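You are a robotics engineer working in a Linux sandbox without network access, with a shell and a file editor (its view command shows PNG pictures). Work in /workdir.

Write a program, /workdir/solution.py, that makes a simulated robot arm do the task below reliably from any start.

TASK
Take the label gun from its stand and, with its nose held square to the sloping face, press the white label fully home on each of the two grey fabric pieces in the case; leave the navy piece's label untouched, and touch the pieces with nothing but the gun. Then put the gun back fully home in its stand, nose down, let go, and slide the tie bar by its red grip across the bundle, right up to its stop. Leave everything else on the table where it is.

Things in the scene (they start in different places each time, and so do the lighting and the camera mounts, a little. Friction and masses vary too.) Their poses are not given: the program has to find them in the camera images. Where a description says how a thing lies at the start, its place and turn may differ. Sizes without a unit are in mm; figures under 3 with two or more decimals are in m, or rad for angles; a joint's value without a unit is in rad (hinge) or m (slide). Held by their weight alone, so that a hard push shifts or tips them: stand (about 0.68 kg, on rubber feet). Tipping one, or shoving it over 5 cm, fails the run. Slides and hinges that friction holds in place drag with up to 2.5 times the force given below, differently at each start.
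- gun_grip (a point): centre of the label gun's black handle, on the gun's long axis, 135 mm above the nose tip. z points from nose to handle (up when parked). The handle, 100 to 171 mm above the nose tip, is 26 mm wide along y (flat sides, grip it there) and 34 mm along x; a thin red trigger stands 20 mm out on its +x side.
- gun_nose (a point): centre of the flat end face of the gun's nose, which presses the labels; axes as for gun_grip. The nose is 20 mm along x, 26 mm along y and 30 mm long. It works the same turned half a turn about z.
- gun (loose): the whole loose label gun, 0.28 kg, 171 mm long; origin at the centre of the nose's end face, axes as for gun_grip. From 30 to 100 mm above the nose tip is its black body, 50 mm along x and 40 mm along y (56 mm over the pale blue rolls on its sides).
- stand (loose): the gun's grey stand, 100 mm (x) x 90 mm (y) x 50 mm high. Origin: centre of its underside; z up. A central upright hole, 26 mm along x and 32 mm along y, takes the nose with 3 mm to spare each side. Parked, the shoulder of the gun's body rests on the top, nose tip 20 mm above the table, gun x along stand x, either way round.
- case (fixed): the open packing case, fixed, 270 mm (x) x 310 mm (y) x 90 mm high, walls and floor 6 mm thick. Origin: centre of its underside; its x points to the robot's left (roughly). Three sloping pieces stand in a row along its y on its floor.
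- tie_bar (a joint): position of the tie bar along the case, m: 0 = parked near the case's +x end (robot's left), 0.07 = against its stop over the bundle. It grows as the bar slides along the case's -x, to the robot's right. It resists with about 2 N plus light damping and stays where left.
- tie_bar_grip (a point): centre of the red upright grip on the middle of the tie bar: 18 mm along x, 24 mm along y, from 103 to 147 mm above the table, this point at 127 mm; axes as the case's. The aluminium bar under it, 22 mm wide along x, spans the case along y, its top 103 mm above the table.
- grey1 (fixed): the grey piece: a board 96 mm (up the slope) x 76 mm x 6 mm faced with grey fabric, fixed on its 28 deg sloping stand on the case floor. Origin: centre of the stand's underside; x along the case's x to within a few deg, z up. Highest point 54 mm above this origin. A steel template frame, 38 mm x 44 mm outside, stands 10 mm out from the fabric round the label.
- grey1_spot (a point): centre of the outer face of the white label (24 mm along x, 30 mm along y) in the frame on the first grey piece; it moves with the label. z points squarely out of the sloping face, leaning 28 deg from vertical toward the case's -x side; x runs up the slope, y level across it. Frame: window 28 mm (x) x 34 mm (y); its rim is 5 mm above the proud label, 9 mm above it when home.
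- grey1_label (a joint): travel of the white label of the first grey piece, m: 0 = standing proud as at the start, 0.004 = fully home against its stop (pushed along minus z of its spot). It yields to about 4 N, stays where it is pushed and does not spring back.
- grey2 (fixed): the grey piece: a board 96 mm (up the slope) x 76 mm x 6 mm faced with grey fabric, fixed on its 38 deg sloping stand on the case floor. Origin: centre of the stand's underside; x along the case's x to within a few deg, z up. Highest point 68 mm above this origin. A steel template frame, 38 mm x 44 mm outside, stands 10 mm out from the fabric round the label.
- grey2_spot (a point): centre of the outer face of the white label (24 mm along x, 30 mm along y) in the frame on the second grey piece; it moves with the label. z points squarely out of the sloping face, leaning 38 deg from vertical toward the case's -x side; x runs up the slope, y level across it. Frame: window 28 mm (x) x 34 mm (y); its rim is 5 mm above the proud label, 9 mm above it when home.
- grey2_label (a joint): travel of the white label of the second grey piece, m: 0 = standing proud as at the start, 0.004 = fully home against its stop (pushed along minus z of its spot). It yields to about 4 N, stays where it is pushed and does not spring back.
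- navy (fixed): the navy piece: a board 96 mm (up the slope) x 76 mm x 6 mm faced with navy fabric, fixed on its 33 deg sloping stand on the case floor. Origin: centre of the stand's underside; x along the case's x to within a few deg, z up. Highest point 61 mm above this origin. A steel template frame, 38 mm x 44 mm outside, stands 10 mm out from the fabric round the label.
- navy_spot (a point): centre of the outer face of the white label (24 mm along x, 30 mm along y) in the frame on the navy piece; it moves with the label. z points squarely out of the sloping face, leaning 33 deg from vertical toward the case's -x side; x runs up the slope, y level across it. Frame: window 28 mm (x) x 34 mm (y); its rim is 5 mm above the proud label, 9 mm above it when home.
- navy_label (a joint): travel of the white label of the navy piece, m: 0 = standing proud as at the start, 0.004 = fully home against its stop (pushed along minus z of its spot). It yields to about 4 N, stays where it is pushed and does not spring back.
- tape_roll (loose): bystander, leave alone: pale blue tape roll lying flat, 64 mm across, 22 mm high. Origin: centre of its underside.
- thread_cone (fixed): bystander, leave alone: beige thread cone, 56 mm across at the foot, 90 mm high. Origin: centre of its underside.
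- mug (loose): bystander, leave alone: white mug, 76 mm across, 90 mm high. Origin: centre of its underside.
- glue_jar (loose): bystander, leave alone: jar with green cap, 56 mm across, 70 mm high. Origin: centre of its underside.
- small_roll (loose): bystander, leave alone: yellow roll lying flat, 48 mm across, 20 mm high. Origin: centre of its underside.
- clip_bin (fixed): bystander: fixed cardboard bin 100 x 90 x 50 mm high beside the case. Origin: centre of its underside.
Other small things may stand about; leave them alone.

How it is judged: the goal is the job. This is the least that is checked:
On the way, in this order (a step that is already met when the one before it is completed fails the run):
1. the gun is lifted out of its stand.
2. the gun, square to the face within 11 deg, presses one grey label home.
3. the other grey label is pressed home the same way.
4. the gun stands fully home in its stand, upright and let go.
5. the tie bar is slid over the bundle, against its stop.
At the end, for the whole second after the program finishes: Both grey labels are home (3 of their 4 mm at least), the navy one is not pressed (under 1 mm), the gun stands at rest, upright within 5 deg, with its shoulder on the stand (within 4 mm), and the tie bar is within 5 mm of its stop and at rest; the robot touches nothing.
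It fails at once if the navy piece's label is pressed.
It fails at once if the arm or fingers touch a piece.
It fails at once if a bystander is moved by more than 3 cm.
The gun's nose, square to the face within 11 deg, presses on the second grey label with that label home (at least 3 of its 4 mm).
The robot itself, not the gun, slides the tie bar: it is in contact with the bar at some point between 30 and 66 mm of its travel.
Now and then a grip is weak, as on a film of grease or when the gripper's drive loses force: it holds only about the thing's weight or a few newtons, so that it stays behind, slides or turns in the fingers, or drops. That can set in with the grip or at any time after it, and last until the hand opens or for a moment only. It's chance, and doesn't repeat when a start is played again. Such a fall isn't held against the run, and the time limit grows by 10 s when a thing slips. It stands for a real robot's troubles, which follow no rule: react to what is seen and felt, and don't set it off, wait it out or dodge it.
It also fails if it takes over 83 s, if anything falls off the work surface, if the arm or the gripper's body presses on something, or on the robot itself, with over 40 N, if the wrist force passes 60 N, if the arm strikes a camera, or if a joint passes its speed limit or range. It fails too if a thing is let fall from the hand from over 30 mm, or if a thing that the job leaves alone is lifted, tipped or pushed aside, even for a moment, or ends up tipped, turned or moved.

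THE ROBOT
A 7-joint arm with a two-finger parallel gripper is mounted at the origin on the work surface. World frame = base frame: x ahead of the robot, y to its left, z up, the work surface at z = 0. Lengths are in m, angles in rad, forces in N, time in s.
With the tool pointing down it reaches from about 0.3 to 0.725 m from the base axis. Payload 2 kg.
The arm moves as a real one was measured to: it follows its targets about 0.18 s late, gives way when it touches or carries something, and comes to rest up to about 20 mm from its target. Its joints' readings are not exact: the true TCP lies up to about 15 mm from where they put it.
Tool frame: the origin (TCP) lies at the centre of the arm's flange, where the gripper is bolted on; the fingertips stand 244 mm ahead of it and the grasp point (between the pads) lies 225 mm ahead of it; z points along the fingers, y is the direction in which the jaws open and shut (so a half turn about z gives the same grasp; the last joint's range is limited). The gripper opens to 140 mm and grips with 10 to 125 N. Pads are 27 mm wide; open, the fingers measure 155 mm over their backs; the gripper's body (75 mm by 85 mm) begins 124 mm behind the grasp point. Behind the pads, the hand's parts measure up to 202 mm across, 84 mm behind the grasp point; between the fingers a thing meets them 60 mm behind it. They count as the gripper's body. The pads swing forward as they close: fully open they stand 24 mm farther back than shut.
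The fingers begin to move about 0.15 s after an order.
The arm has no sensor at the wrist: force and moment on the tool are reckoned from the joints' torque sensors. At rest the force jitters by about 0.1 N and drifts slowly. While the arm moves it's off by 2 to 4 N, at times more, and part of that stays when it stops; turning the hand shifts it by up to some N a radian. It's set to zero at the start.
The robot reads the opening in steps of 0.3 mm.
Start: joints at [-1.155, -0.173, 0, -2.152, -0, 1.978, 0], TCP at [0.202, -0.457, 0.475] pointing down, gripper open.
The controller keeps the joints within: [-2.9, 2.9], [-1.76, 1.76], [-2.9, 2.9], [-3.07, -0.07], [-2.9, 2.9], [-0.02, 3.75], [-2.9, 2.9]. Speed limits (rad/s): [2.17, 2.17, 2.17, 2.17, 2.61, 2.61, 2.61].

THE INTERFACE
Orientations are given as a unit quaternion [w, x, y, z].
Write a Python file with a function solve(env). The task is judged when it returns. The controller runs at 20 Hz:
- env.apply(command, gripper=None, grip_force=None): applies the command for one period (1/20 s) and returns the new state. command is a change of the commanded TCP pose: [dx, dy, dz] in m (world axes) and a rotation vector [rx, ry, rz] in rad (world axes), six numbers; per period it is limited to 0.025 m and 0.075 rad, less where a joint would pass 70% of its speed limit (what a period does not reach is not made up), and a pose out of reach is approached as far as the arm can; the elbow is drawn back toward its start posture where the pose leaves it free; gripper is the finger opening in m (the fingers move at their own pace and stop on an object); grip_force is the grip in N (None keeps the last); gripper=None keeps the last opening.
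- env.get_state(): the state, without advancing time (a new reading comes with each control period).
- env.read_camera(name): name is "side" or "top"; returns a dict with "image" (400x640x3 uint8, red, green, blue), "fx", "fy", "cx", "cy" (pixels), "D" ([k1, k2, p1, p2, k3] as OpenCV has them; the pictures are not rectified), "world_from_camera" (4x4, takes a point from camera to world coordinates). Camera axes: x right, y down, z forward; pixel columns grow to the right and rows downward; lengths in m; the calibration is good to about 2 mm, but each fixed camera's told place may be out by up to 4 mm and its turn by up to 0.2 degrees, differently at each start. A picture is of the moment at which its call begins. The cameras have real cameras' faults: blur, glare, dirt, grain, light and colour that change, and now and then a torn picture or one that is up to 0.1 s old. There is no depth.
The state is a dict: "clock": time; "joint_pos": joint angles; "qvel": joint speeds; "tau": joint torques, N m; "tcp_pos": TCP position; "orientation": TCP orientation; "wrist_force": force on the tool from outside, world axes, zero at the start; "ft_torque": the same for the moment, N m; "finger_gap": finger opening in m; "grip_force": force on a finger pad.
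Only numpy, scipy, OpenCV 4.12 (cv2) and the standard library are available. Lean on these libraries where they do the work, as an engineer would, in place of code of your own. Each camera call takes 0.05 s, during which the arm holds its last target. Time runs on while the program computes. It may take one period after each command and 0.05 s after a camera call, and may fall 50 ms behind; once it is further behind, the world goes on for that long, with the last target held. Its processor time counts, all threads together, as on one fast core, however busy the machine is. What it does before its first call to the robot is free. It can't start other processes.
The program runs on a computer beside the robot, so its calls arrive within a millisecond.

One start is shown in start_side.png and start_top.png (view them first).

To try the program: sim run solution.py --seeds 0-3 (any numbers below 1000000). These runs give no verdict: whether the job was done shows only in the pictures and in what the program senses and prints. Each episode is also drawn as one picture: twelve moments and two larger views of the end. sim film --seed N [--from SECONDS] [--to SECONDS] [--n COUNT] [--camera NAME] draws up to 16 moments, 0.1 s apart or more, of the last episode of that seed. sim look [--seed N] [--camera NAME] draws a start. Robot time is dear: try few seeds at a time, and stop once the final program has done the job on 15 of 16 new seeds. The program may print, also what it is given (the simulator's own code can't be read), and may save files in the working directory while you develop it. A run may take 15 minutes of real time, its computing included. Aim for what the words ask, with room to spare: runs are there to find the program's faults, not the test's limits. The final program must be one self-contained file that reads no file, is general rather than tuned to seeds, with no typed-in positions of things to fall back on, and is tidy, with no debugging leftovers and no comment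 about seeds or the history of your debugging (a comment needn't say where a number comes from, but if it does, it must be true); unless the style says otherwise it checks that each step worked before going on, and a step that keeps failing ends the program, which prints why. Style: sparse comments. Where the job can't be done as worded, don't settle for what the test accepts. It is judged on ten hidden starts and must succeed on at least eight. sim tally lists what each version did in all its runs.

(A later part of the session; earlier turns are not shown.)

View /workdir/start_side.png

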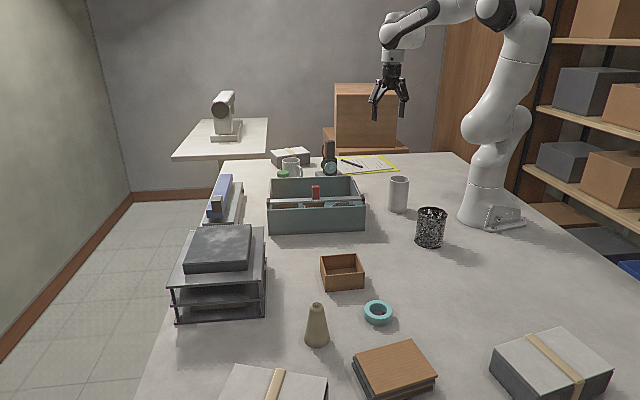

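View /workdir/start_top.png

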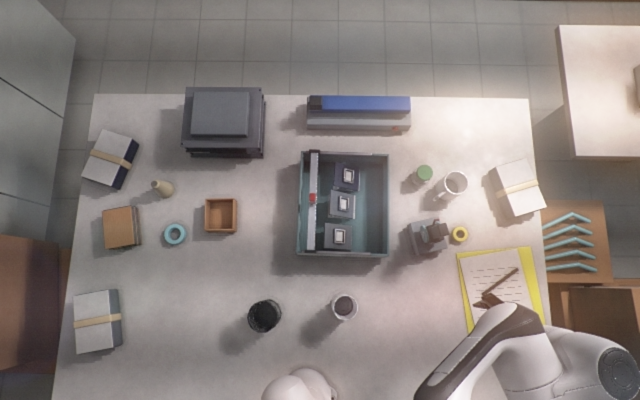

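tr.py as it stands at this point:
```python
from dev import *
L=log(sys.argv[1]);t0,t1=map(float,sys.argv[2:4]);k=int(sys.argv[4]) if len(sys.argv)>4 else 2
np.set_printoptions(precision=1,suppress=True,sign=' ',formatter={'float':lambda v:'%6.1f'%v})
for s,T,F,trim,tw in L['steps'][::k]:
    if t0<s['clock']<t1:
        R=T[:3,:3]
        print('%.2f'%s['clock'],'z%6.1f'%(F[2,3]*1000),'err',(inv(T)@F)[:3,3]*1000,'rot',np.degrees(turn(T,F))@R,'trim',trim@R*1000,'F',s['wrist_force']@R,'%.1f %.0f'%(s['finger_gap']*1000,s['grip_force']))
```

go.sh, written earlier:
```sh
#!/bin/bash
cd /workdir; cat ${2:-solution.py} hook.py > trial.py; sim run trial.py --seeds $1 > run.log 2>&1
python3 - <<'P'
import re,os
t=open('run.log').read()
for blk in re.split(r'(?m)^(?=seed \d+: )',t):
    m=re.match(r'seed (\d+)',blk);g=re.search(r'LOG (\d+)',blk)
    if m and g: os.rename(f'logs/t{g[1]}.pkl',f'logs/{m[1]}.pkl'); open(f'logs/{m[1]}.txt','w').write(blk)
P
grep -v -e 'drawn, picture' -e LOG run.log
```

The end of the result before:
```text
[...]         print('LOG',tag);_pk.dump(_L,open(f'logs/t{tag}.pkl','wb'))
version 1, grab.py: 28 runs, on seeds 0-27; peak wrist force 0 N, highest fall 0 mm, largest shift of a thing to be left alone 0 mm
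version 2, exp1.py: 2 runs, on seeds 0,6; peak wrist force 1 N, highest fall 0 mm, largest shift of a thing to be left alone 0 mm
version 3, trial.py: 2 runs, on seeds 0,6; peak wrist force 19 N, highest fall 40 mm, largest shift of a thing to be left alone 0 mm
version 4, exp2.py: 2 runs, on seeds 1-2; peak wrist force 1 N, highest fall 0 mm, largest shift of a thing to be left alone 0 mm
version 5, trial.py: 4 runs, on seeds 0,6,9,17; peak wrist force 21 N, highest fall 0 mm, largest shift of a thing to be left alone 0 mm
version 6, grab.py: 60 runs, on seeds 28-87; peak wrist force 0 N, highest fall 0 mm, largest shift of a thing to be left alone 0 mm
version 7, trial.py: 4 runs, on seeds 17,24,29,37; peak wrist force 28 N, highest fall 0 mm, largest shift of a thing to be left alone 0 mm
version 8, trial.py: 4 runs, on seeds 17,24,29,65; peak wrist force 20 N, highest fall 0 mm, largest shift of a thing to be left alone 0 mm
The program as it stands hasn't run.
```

```bash
cd /workdir && sed -n 700,732p solution.py; cat dev.py; sim --help; sim run --help
```

```bash
cd /workdir && cp solution.py solution_dev.py && time ./go.sh 100-107 solution_dev.py | cut -c1-170 | grep -v -e ' gun ' -e ' survey '
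```

```text
        self.entry = None

    def look(self, shift):
        """Both cameras' views, and the flange's pose as they were taken."""
        shots, flanges = [], []
        for _ in range(3):
            top = self.env.read_camera("top")
            self.arm.state = self.env.get_state()
            flanges.append(self.arm.flange())
            shots.append((top, self.env.read_camera("side")))
        note("look", shots, shift, self, flanges)
        top, side = zip(*shots)
        return [View(top), View(side, shift)], flanges[1]

    def fixtures(self):
        return [(WALLS, self.case), (BAR_MASK, self.case @ pose((self.bar, 0, 0)))]

    def learn(self, views, point, miss):
        across = np.linalg.svd([point - views[0].eye])[2][1:]
        self.arm.learn(point, miss, across if len(views) == 1 else np.eye(3))

    def sight_hand(self, shift, spread, cameras):
        """Corrects the arm's readings by the pads' place in the pictures. Returns whether they were made out."""
        views, flange = self.look(shift)
        parts = fingers(self.arm.state["finger_gap"])
        x, quality = fit(views[cameras], lambda x, _: [(parts, pose(x) @ flange)], np.zeros(3), np.full(3, spread),
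                         ((1, 3 + round(spread / MM)), (0.002 / spread, 3)))
        note("hand", x, quality)
        if quality[0] < 0.3:
            return False
        self.learn(views[cameras], carry(flange, GRASP_POINT[:3, 3]), x)
        return True

import pickle,time,sys
import solution as S
sys.modules['program']=S
from solution import *
np.set_printoptions(precision=4,suppress=True,linewidth=180)
def load(s):
    d=pickle.load(open(f'data/{s}.pkl','rb'))
    return View(d['top']),View(d['side'])
def tile(ims,n,name='z.png'):
    h=max(i.shape[0] for i in ims);w=max(i.shape[1] for i in ims)
    ims=[cv2.copyMakeBorder(np.ascontiguousarray(i),0,h-i.shape[0],0,w-i.shape[1],0) for i in ims]
    while len(ims)%n: ims.append(0*ims[0])
    cv2.imwrite(name,np.vstack([np.hstack(ims[i:i+n]) for i in range(0,len(ims),n)]))
def over(view,items,size=400,margin=10,draw=True):
    P=[]
    for parts,T in items:
        eye=carry(inv(T),view.eye)
        for p in parts:
            if p.look in ('mask','linkage'): continue
            w=carry(T,p.edges(eye,0.0012)[0]); seen=np.ones(len(w),bool)
            for o,S_ in items:
                for q in o:
                    if q is not p: seen&=~q.hides(carry(inv(S_),view.eye),carry(inv(S_),w))
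            P.append(view.project(w[seen]))
    P=np.vstack(P); c=((P.min(0)+P.max(0))/2).astype(int); r=int(np.ptp(P,axis=0).max()/2)+margin; lo=np.maximum(c-r,0)
    im=view.image[lo[1]:lo[1]+2*r,lo[0]:lo[0]+2*r,::-1]; im=(im/np.percentile(im,99))**0.75;k=size/(2*r)
    im=cv2.resize(np.clip(im*255,0,255).astype(np.uint8),None,fx=k,fy=k,interpolation=cv2.INTER_CUBIC)
    q=np.rint((P-lo+.5)*k-.5).astype(int); q=q[(q>=0).all(1)&(q[:,0]<im.shape[1])&(q[:,1]<im.shape[0])]
    if draw: im[q[:,1],q[:,0]]=(0,255,255)
    return im
def mk(d):
    p=Part.__new__(Part);p.__dict__.update(d);return p
def views_of(l):
    t,s=zip(*l['shots']) if len(l['shots'])==3 else ([x]*3 for x in l['shots']);return View(t),View(s,l['shift'])
def log(s): return pickle.load(open(f'logs/{s}.pkl','rb'))
usage: sim [-h] {run,look,film,tally} ...

positional arguments:
  {run,look,film,tally}

options:
  -h, --help            show this help message and exit
usage: sim run [-h] [--seeds SEEDS] [--film] program

positional arguments:
  program

options:
  -h, --help     show this help message and exit
  --seeds SEEDS
  --film
```

```text
seed 100: ran (41.98 s, 1.38 s of it while the program computed)
  peaks (forces smoothed over 0.04 s; joint_speed as a share of its limit): {'wrist_N': 20.3, 'joint_speed': 0.49}
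  printed:
    3.3 hand [0.0061 0.0013 0.0024] [0.5952 0.6857]
    5.2 hand [-0.001   0.0006 -0.0017] [0.7882]
    7.0 gap 0.0254 [ 1.2141  2.3839 -0.0241] [-0.0009 -0.0004  0.001 ]
    8.2 slip [ 0.0006 -0.     -0.0008] 0.0014
    11.8 slip [ 0.0006 -0.     -0.0007] 0.0015
    15.1 pressed 17.9969 [-0.0001 -0.0006 -0.0047]
    15.6 seen [ 0.0003 -0.0001 -0.0041] 0.0027
    18.5 slip [ 0.0007 -0.     -0.0006] 0.002
    22.1 pressed 18.3911 [-0.0002 -0.0002 -0.0012]
    22.6 seen [-0.0017 -0.0002 -0.0021] 0.01
    29.5 parked [ 0.0002 -0.0003  0.0203]
    29.8 seen [-0.0015 -0.0003  0.0197]
    31.3 home [-0.0013 -0.      0.0001  0.0007  0.0153 -0.0357] [0.551]
    34.4 hand [ 0.0007 -0.0002 -0.003 ] [0.7737]
    38.4 slid 16.0761 [ 0.0379 -0.0007  0.1359]
    40.7 bar [0.0386] [0.6301 0.5377]
seed 101: ran (45.73 s, 1.33 s of it while the program computed)
  peaks (forces smoothed over 0.04 s; joint_speed as a share of its limit): {'wrist_N': 21.1, 'joint_speed': 0.7}
  printed:
    5.1 hand [-0.0066  0.0086 -0.0009] [0.5134 0.9292]
    7.1 hand [ 0.001  -0.0016  0.0017] [0.5401]
    8.7 gap 0.0254 [-2.0567 -1.3986 -1.1459] [-0.0003 -0.      0.001 ]
    10.0 slip [-0.0029 -0.     -0.0008] 0.0056
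    14.6 slip [-0.0028 -0.     -0.0008] 0.0058
    18.2 pressed 19.4671 [ 0.0001 -0.0002 -0.0068]
    18.6 seen [ 0.0007 -0.0005 -0.0061] 0.0187
    19.2 lean 0.1222
    21.7 slip [-0.0027 -0.     -0.0008] 0.0056
    21.7 lean 0.1222
    25.6 pressed 19.2195 [-0.0001  0.0002 -0.0038]
    26.0 seen [ 0.0014  0.0004 -0.0013] 0.1484
    33.6 parked [0.0009 0.0004 0.022 ]
    33.9 seen [0.0013 0.0003 0.0218]
    35.4 home [-0.0005 -0.0003  0.0007  0.0013  0.0086 -0.0121] [0.5397]
    37.8 hand [-0.0006  0.0009 -0.0027] [0.7442]
    42.0 slid 15.1148 [0.0397 0.     0.1359]
    44.4 bar [0.0392] [0.5854 0.6402]
seed 102: ran (45.28 s, 1.32 s of it while the program computed)
  peaks (forces smoothed over 0.04 s; joint_speed as a share of its limit): {'wrist_N': 18.9, 'joint_speed': 0.7}
  printed:
    4.9 hand [-0.0026  0.0117 -0.0013] [0.5634 0.8343]
    6.9 hand [-0.0001 -0.0011  0.0007] [0.4907]
    9.0 gap 0.0254 [-0.0782  0.599  -0.2482] [ 0.0003 -0.0004  0.0009]
    10.2 slip [ 0.002  -0.     -0.0012] 0.0035
    14.6 slip [ 0.0019 -0.     -0.0012] 0.003
    18.2 pressed 20.1581 [ 0.0004  0.     -0.0046]
    18.6 seen [ 0.0014 -0.0001 -0.0031] 0.0165
    19.2 lean 0.0087
    21.5 slip [ 0.0019  0.     -0.0012] 0.0028
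    21.5 lean 0.0087
    25.0 pressed 18.2837 [-0.0001 -0.0002 -0.0044]
    25.4 seen [-0.0008 -0.0002 -0.0043] 0.0343
    33.4 parked [ 0.0006 -0.      0.0203]
    33.6 seen [-0.     -0.0001  0.0203]
    35.1 home [-0.     -0.0004 -0.0004  0.0006 -0.0005 -0.0003] [0.5561]
    37.5 hand [-0.     -0.0005 -0.0003] [0.5413]
    41.6 slid 13.3819 [ 0.0376 -0.0009  0.1361]
    43.9 bar [0.0393] [0.685  0.6509]
seed 103: ran (11.14 s, 0.59 s of it while the program computed)
  peaks (forces smoothed over 0.04 s; joint_speed as a share of its limit): {'wrist_N': 26.35, 'joint_speed': 0.64}
  printed:
    4.4 hand [0.0063 0.0158 0.0031] [0.4079 0.6475]
    6.9 hand [-0.      0.0004 -0.0018] [0.9108]
    9.8 gap 0.0 [-2.2719  3.6375 25.0797] [ 0.0195 -0.0428  0.0671]
    Stopped: the fingers did not close on the gun's handle
seed 104: ran (43.6 s, 1.35 s of it while the program computed)
  peaks (forces smoothed over 0.04 s; joint_speed as a share of its limit): {'wrist_N': 18.71, 'joint_speed': 0.66}
  printed:
    3.0 hand [0.0053 0.0081 0.0045] [0.5182 0.8549]
    5.0 hand [-0.0027  0.0006 -0.0011] [0.8019]
    6.8 gap 0.0254 [-0.6128  2.4653  0.023 ] [-0.0007 -0.0006  0.0007]
    8.1 slip [ 0.0014 -0.      0.0007] 0.0114
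    12.3 slip [ 0.0013 -0.      0.0005] 0.0112
    15.5 pressed 20.6038 [ 0.0001 -0.0006 -0.0057]
    15.9 seen [ 0.0009 -0.0001 -0.0058] 0.0019
    19.2 slip [ 0.0012 -0.      0.0005] 0.0113
    22.9 pressed 19.6161 [-0.0001 -0.0002 -0.0063]
    23.3 seen [-0.0003 -0.0005 -0.0056] 0.0171
    31.0 parked [ 0.0002 -0.0001  0.0206]
    31.3 seen [ 0.0001 -0.0002  0.0206]
    32.8 home [-0.0004 -0.      0.0002  0.0011  0.0107 -0.0458] [0.6024]
    35.7 hand [-0.0028 -0.0001 -0.0012] [0.5858]
    39.9 slid 15.8713 [0.0331 0.0004 0.1356]
    42.2 bar [0.037] [0.6385 0.6345]
seed 105: ran (44.73 s, 1.23 s of it while the program computed)
  peaks (forces smoothed over 0.04 s; joint_speed as a share of its limit): {'wrist_N': 22.04, 'joint_speed': 0.71}
  printed:
    5.1 hand [ 0.      0.0139 -0.002 ] [0.7114 0.6154]
    6.7 hand [ 0.0006 -0.0022 -0.0007] [0.5598]
    8.5 gap 0.0251 [-2.914  -0.2834 -1.6583] [ 0.0003 -0.0008  0.0005]
    9.7 slip [ 0.0017 -0.     -0.001 ] 0.0017
    14.2 slip [ 0.0017 -0.     -0.0009] 0.002
    17.7 pressed 17.9636 [-0.0007  0.0003 -0.0054]
    18.2 seen [-0.0002  0.0001 -0.0045] 0.0354
    20.7 slip [ 0.0016 -0.     -0.001 ] 0.0023
    24.3 pressed 18.565 [-0.0005 -0.0001 -0.0052]
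    24.7 seen [-0.001  -0.0001 -0.005 ] 0.0401
    32.7 parked [0.0007 0.0001 0.0188]
    33.0 seen [0.0006 0.0001 0.0188]
    34.5 home [ 0.0006  0.0003 -0.0013  0.0009 -0.0043  0.0023] [0.5942]
    36.8 hand [ 0.0005 -0.0017 -0.0009] [0.6695]
    41.1 slid 14.9756 [ 0.0356 -0.0012  0.1361]
    43.4 bar [0.0392] [0.6873 0.6441]
seed 106: ran (46.29 s, 1.34 s of it while the program computed)
  peaks (forces smoothed over 0.04 s; joint_speed as a share of its limit): {'wrist_N': 18.48, 'joint_speed': 0.71}
  printed:
    5.4 hand [-0.0068  0.0042  0.0003] [0.6155 0.6412]
    7.4 hand [ 0.0011 -0.0016  0.0004] [0.775]
    9.3 gap 0.0254 [-2.7581 -2.2758  1.3697] [ 0.0005 -0.0007  0.0006]
    10.6 slip [-0.0005 -0.     -0.0057] 0.0009
    15.3 slip [-0.0004 -0.     -0.0058] 0.0008
    19.1 pressed 20.3043 [-0.0001 -0.001  -0.0038]
    19.5 seen [ 0.0006 -0.0013 -0.0034] 0.0636
    22.2 slip [-0.0004 -0.     -0.0061] 0.0005
    25.9 pressed 19.48 [-0.0008 -0.0002 -0.0044]
    26.3 seen [-0.001  -0.0001 -0.0043] 0.0552
    34.2 parked [0.0005 0.     0.021 ]
    34.5 seen [ 0.0003 -0.      0.0209]
    36.0 home [ 0.0007 -0.      0.0003  0.003  -0.0021  0.0007] [0.6876]
    38.4 hand [-0.0013 -0.0004 -0.0008] [0.7314]
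    42.6 slid 14.5159 [0.0381 0.0004 0.136 ]
    44.9 bar [0.0385] [0.6206 0.5496]
seed 107: ran (45.97 s, 1.27 s of it while the program computed)
  peaks (forces smoothed over 0.04 s; joint_speed as a share of its limit): {'wrist_N': 19.95, 'joint_speed': 0.7}
  printed:
    5.1 hand [-0.0061  0.0016  0.001 ] [0.563  0.7158]
    7.1 hand [ 0.0022 -0.0015  0.0006] [0.9091]
    9.1 gap 0.0254 [ 2.3431  2.7725 -0.4028] [ 0.0002 -0.0006  0.0005]
    10.3 slip [-0.     -0.     -0.0001] 0.004
    14.6 slip [-0.     -0.     -0.0001] 0.0033
    18.1 pressed 17.6262 [ 0.0003 -0.0003 -0.0054]
    18.6 seen [ 0.0005 -0.0002 -0.0043] 0.0046
    21.7 slip [-0.     -0.     -0.0001] 0.0028
    25.5 pressed 19.7905 [-0.0002  0.0002 -0.0041]
    25.9 seen [-0.0004  0.0002 -0.0041] 0.031
    33.4 parked [ 0.0009 -0.0001  0.0212]
    33.7 seen [0.     0.0003 0.0205]
    35.2 home [ 0.001   0.0005 -0.0001  0.0076 -0.0046 -0.0052] [0.6809]
    37.8 hand [-0.0008 -0.0009 -0.0004] [0.6627]
    42.3 slid 14.1051 [0.0374 0.0004 0.1358]
    44.6 bar [0.0397] [0.5346 0.4996]
8 run

real	2m54.071s
user	0m0.062s
sys	0m0.027s
```

```bash
cd /workdir && cat logs/103.txt; cat fits.py; python3 fits.py 103; ls pics | grep 103
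```

View /workdir/z.png

```text
seed 103: ran (11.14 s, 0.59 s of it while the program computed)
  peaks (forces smoothed over 0.04 s; joint_speed as a share of its limit): {'wrist_N': 26.35, 'joint_speed': 0.64}
  printed:
    0.5 survey [ 0.6154 -0.1181  1.694   0.1071  0.0107  0.0013 -0.0027] [0.2531 0.1954] [ 0.6055 -0.3756  0.0977 -0.0097  0.0003  0.001 ] [0.3076 0.5682]
    4.4 hand [0.0063 0.0158 0.0031] [0.4079 0.6475]
    6.9 hand [-0.      0.0004 -0.0018] [0.9108]
    9.8 gap 0.0 [-2.2719  3.6375 25.0797] [ 0.0195 -0.0428  0.0671]
    Stopped: the fingers did not close on the gun's handle
    LOG 1799224811074
from dev import *
L=log(sys.argv[1]);ims=[];t0,t1=(float(a) for a in (sys.argv[2:4] or (0.5,999)))
last={}
for k,vs in L['fits']: last[k]=vs
for k,vs in last.items():
    l=L['looks'][k]
    if not t0<l['state']['clock']<t1: continue
    top,side=views_of(l)
    items=[([mk(p) for p in ps],T) for ps,T in vs[0][1]]
    for v in (top,side):
        im=over(v,items,330);cv2.putText(im,'%.1f'%l['state']['clock'],(3,18),0,.6,(0,0,255),2);ims.append(im)
tile(ims,6)
film_114_103.png
```

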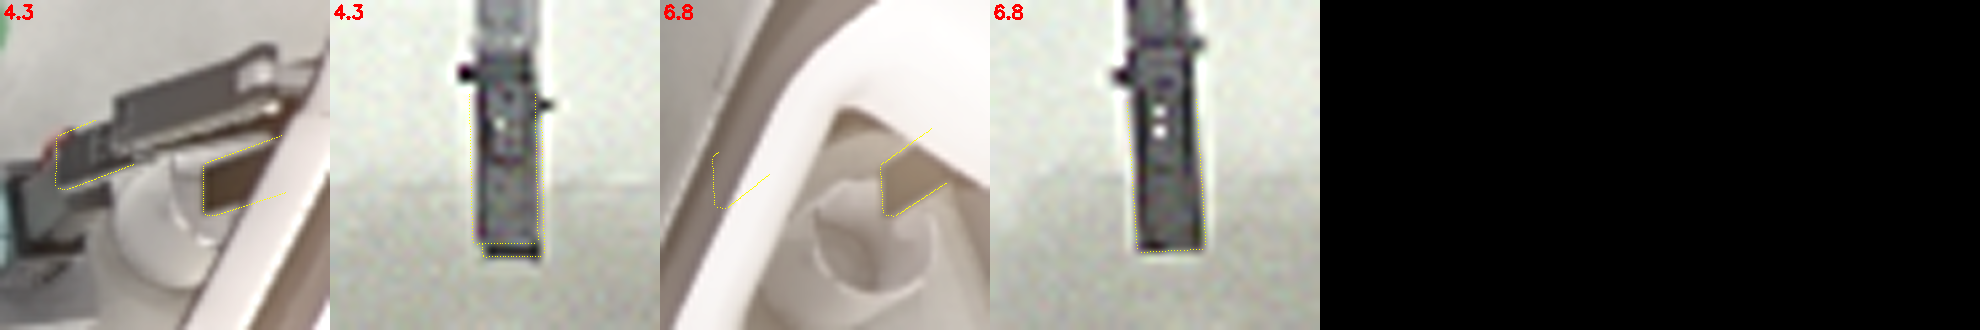

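```bash
cd /workdir && cat > sv.py <<'E'
from dev import *
L=log(sys.argv[1]);l=L['looks'][0];j=L['looks'][1]['job']
top,side=views_of(l)
ims=[cv2.resize((v.image[...,::-1]*255).astype(np.uint8),(960,600)) for v in (top,side)]
sc=View([l['shots'][1]]*3,j['case_shift']);ss=View([l['shots'][1]]*3,j['stand_shift'])
ci=[(CASE,j['case']),(BAR,j['case']@pose((j['bar'],0,0)))]+[(PIECE,T) for T in j['labels']]
gi=[(STAND,j['stand']),(GUN,j['stand']@above(0.02))]
a=[over(top,ci,480),over(sc,ci,480),over(top,gi,480),over(ss,gi,480)]
a=[cv2.resize(i,(480,480)) for i in a]
cv2.imwrite('z.png',np.vstack([np.hstack(ims),np.hstack(a)]))
E
python3 sv.py 103; python3 tr.py 103 6.8 11 | cut -c1-200 | head -50
```

View /workdir/z.png

View /workdir/pics/film_114_103.png

```text
6.94 z 245.4 err [   5.7  -25.7   16.0] rot [   3.7    0.8   -8.0] trim [  14.9   21.3  -14.9] F [  -0.9    0.7   -0.6] 80.1 0
7.04 z 245.2 err [   5.6  -25.8   22.0] rot [   3.7    0.8   -8.0] trim [  13.5   22.1  -15.2] F [  -0.9    0.4    0.3] 80.1 0
7.14 z 243.1 err [   5.2  -25.8   30.7] rot [   3.8    1.0   -8.0] trim [  12.4   22.6  -15.4] F [  -0.8    1.4    1.1] 80.1 0
7.24 z 237.1 err [   5.0  -26.3   38.4] rot [   4.0    1.3   -8.0] trim [  11.6   23.0  -15.4] F [  -2.7    1.9    0.5] 80.1 0
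7.34 z 226.5 err [   6.4  -28.3   42.7] rot [   4.1    1.5   -8.1] trim [  11.0   23.2  -15.5] F [  -0.4    0.4    0.3] 80.1 0
7.44 z 212.3 err [   8.7  -31.1   42.8] rot [   4.3    1.7   -8.2] trim [  10.5   23.4  -15.6] F [   0.0    0.3    0.2] 80.1 0
7.54 z 200.4 err [  11.8  -32.7   42.9] rot [   4.5    1.5   -8.2] trim [   9.8   23.7  -15.6] F [  -0.8    2.6   15.4] 80.1 8
7.64 z 200.7 err [  12.4  -33.8   51.3] rot [   4.3    1.4   -8.3] trim [   9.1   23.9  -15.7] F [  -0.9    2.3   11.3] 80.1 6
7.74 z 200.6 err [  12.5  -33.8   53.6] rot [   4.3    1.4   -8.3] trim [   8.1   23.9  -16.3] F [  -1.7    2.3   14.9] 80.1 8
7.84 z 200.5 err [  12.5  -33.8   53.5] rot [   4.3    1.4   -8.3] trim [   7.0   23.6  -17.1] F [  -1.5    2.3   15.3] 80.1 9
7.94 z 200.5 err [  12.5  -33.8   53.5] rot [   4.3    1.4   -8.3] trim [   6.0   23.2  -18.0] F [  -1.2    2.5   15.8] 80.1 9
8.04 z 200.5 err [  12.5  -33.8   53.5] rot [   4.3    1.4   -8.3] trim [   5.1   22.9  -18.8] F [  -1.3    2.1   16.3] 80.1 9
8.14 z 200.5 err [  12.5  -33.8   53.5] rot [   4.3    1.4   -8.3] trim [   4.2   22.5  -19.4] F [  -1.4    2.2   16.8] 80.1 9
8.24 z 200.5 err [  12.5  -33.9   53.5] rot [   4.3    1.4   -8.3] trim [   3.4   22.1  -20.1] F [  -1.4    2.4   17.1] 80.1 9
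8.34 z 200.4 err [  12.5  -34.0   53.4] rot [   4.3    1.3   -8.3] trim [   2.6   21.7  -20.6] F [  -1.3    2.5   17.2] 80.1 10
8.44 z 200.4 err [  12.3  -34.1   53.4] rot [   4.3    1.3   -8.3] trim [   1.9   21.3  -21.1] F [  -1.5    2.7   17.8] 80.1 10
8.54 z 200.4 err [  12.3  -34.2   53.4] rot [   4.3    1.3   -8.3] trim [   1.3   20.9  -21.5] F [  -1.4    2.7   18.4] 80.1 10
8.64 z 200.4 err [  12.2  -34.3   53.4] rot [   4.3    1.3   -8.3] trim [   0.7   20.6  -21.8] F [  -1.6    2.9   18.3] 80.1 10
8.74 z 200.4 err [  12.2  -34.4   53.4] rot [   4.3    1.3   -8.3] trim [   0.2   20.2  -22.1] F [  -1.3    3.3   18.6] 80.1 10
8.84 z 200.4 err [  12.1  -34.5   53.4] rot [   4.3    1.3   -8.3] trim [  -0.3   19.9  -22.4] F [  -0.9    3.9   18.6] 80.1 10
8.94 z 200.4 err [  12.1  -34.5   53.4] rot [   4.3    1.3   -8.3] trim [  -0.8   19.6  -22.7] F [  -0.8    3.4   18.9] 80.1 10
9.04 z 200.4 err [  12.0  -34.6   53.4] rot [   4.3    1.3   -8.4] trim [  -1.2   19.4  -22.9] F [  -0.6    3.9   19.4] 80.1 10
9.14 z 200.4 err [  12.0  -34.7   53.4] rot [   4.3    1.3   -8.4] trim [  -1.5   19.1  -23.1] F [  -0.6    4.1   19.6] 80.1 10
9.24 z 200.4 err [  12.0  -34.8   53.4] rot [   4.3    1.3   -8.4] trim [  -1.9   18.9  -23.2] F [   0.0    4.0   19.6] 80.1 10
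9.34 z 200.5 err [  12.1  -35.0   53.5] rot [   4.3    1.3   -8.4] trim [  -1.9   18.9  -23.2] F [  -1.4    5.9   19.1] 80.1 10
9.44 z 203.1 err [  14.4  -35.6   56.1] rot [   4.3    0.7   -8.4] trim [  -1.9   18.9  -23.2] F [  -2.3    6.9   21.0] 70.3 11
9.54 z 208.7 err [  15.9  -38.0   61.7] rot [   3.9    0.1   -8.4] trim [  -1.9   18.9  -23.2] F [  -2.1    6.7   21.5] 45.2 12
9.64 z 212.3 err [  17.1  -38.3   65.3] rot [   3.8   -0.3   -8.4] trim [  -1.9   18.9  -23.2] F [  -0.9    5.8   25.1] 20.4 12
9.74 z 214.1 err [  19.2  -40.4   67.1] rot [   3.5   -0.7   -8.4] trim [  -1.9   18.9  -23.2] F [  -1.7    3.5   24.9] 0.3 12
9.84 z 214.1 err [  19.5  -42.8   67.1] rot [   3.4   -0.9   -8.6] trim [  -1.9   18.9  -23.2] F [  -2.3    3.4   24.2] 0.0 13
```

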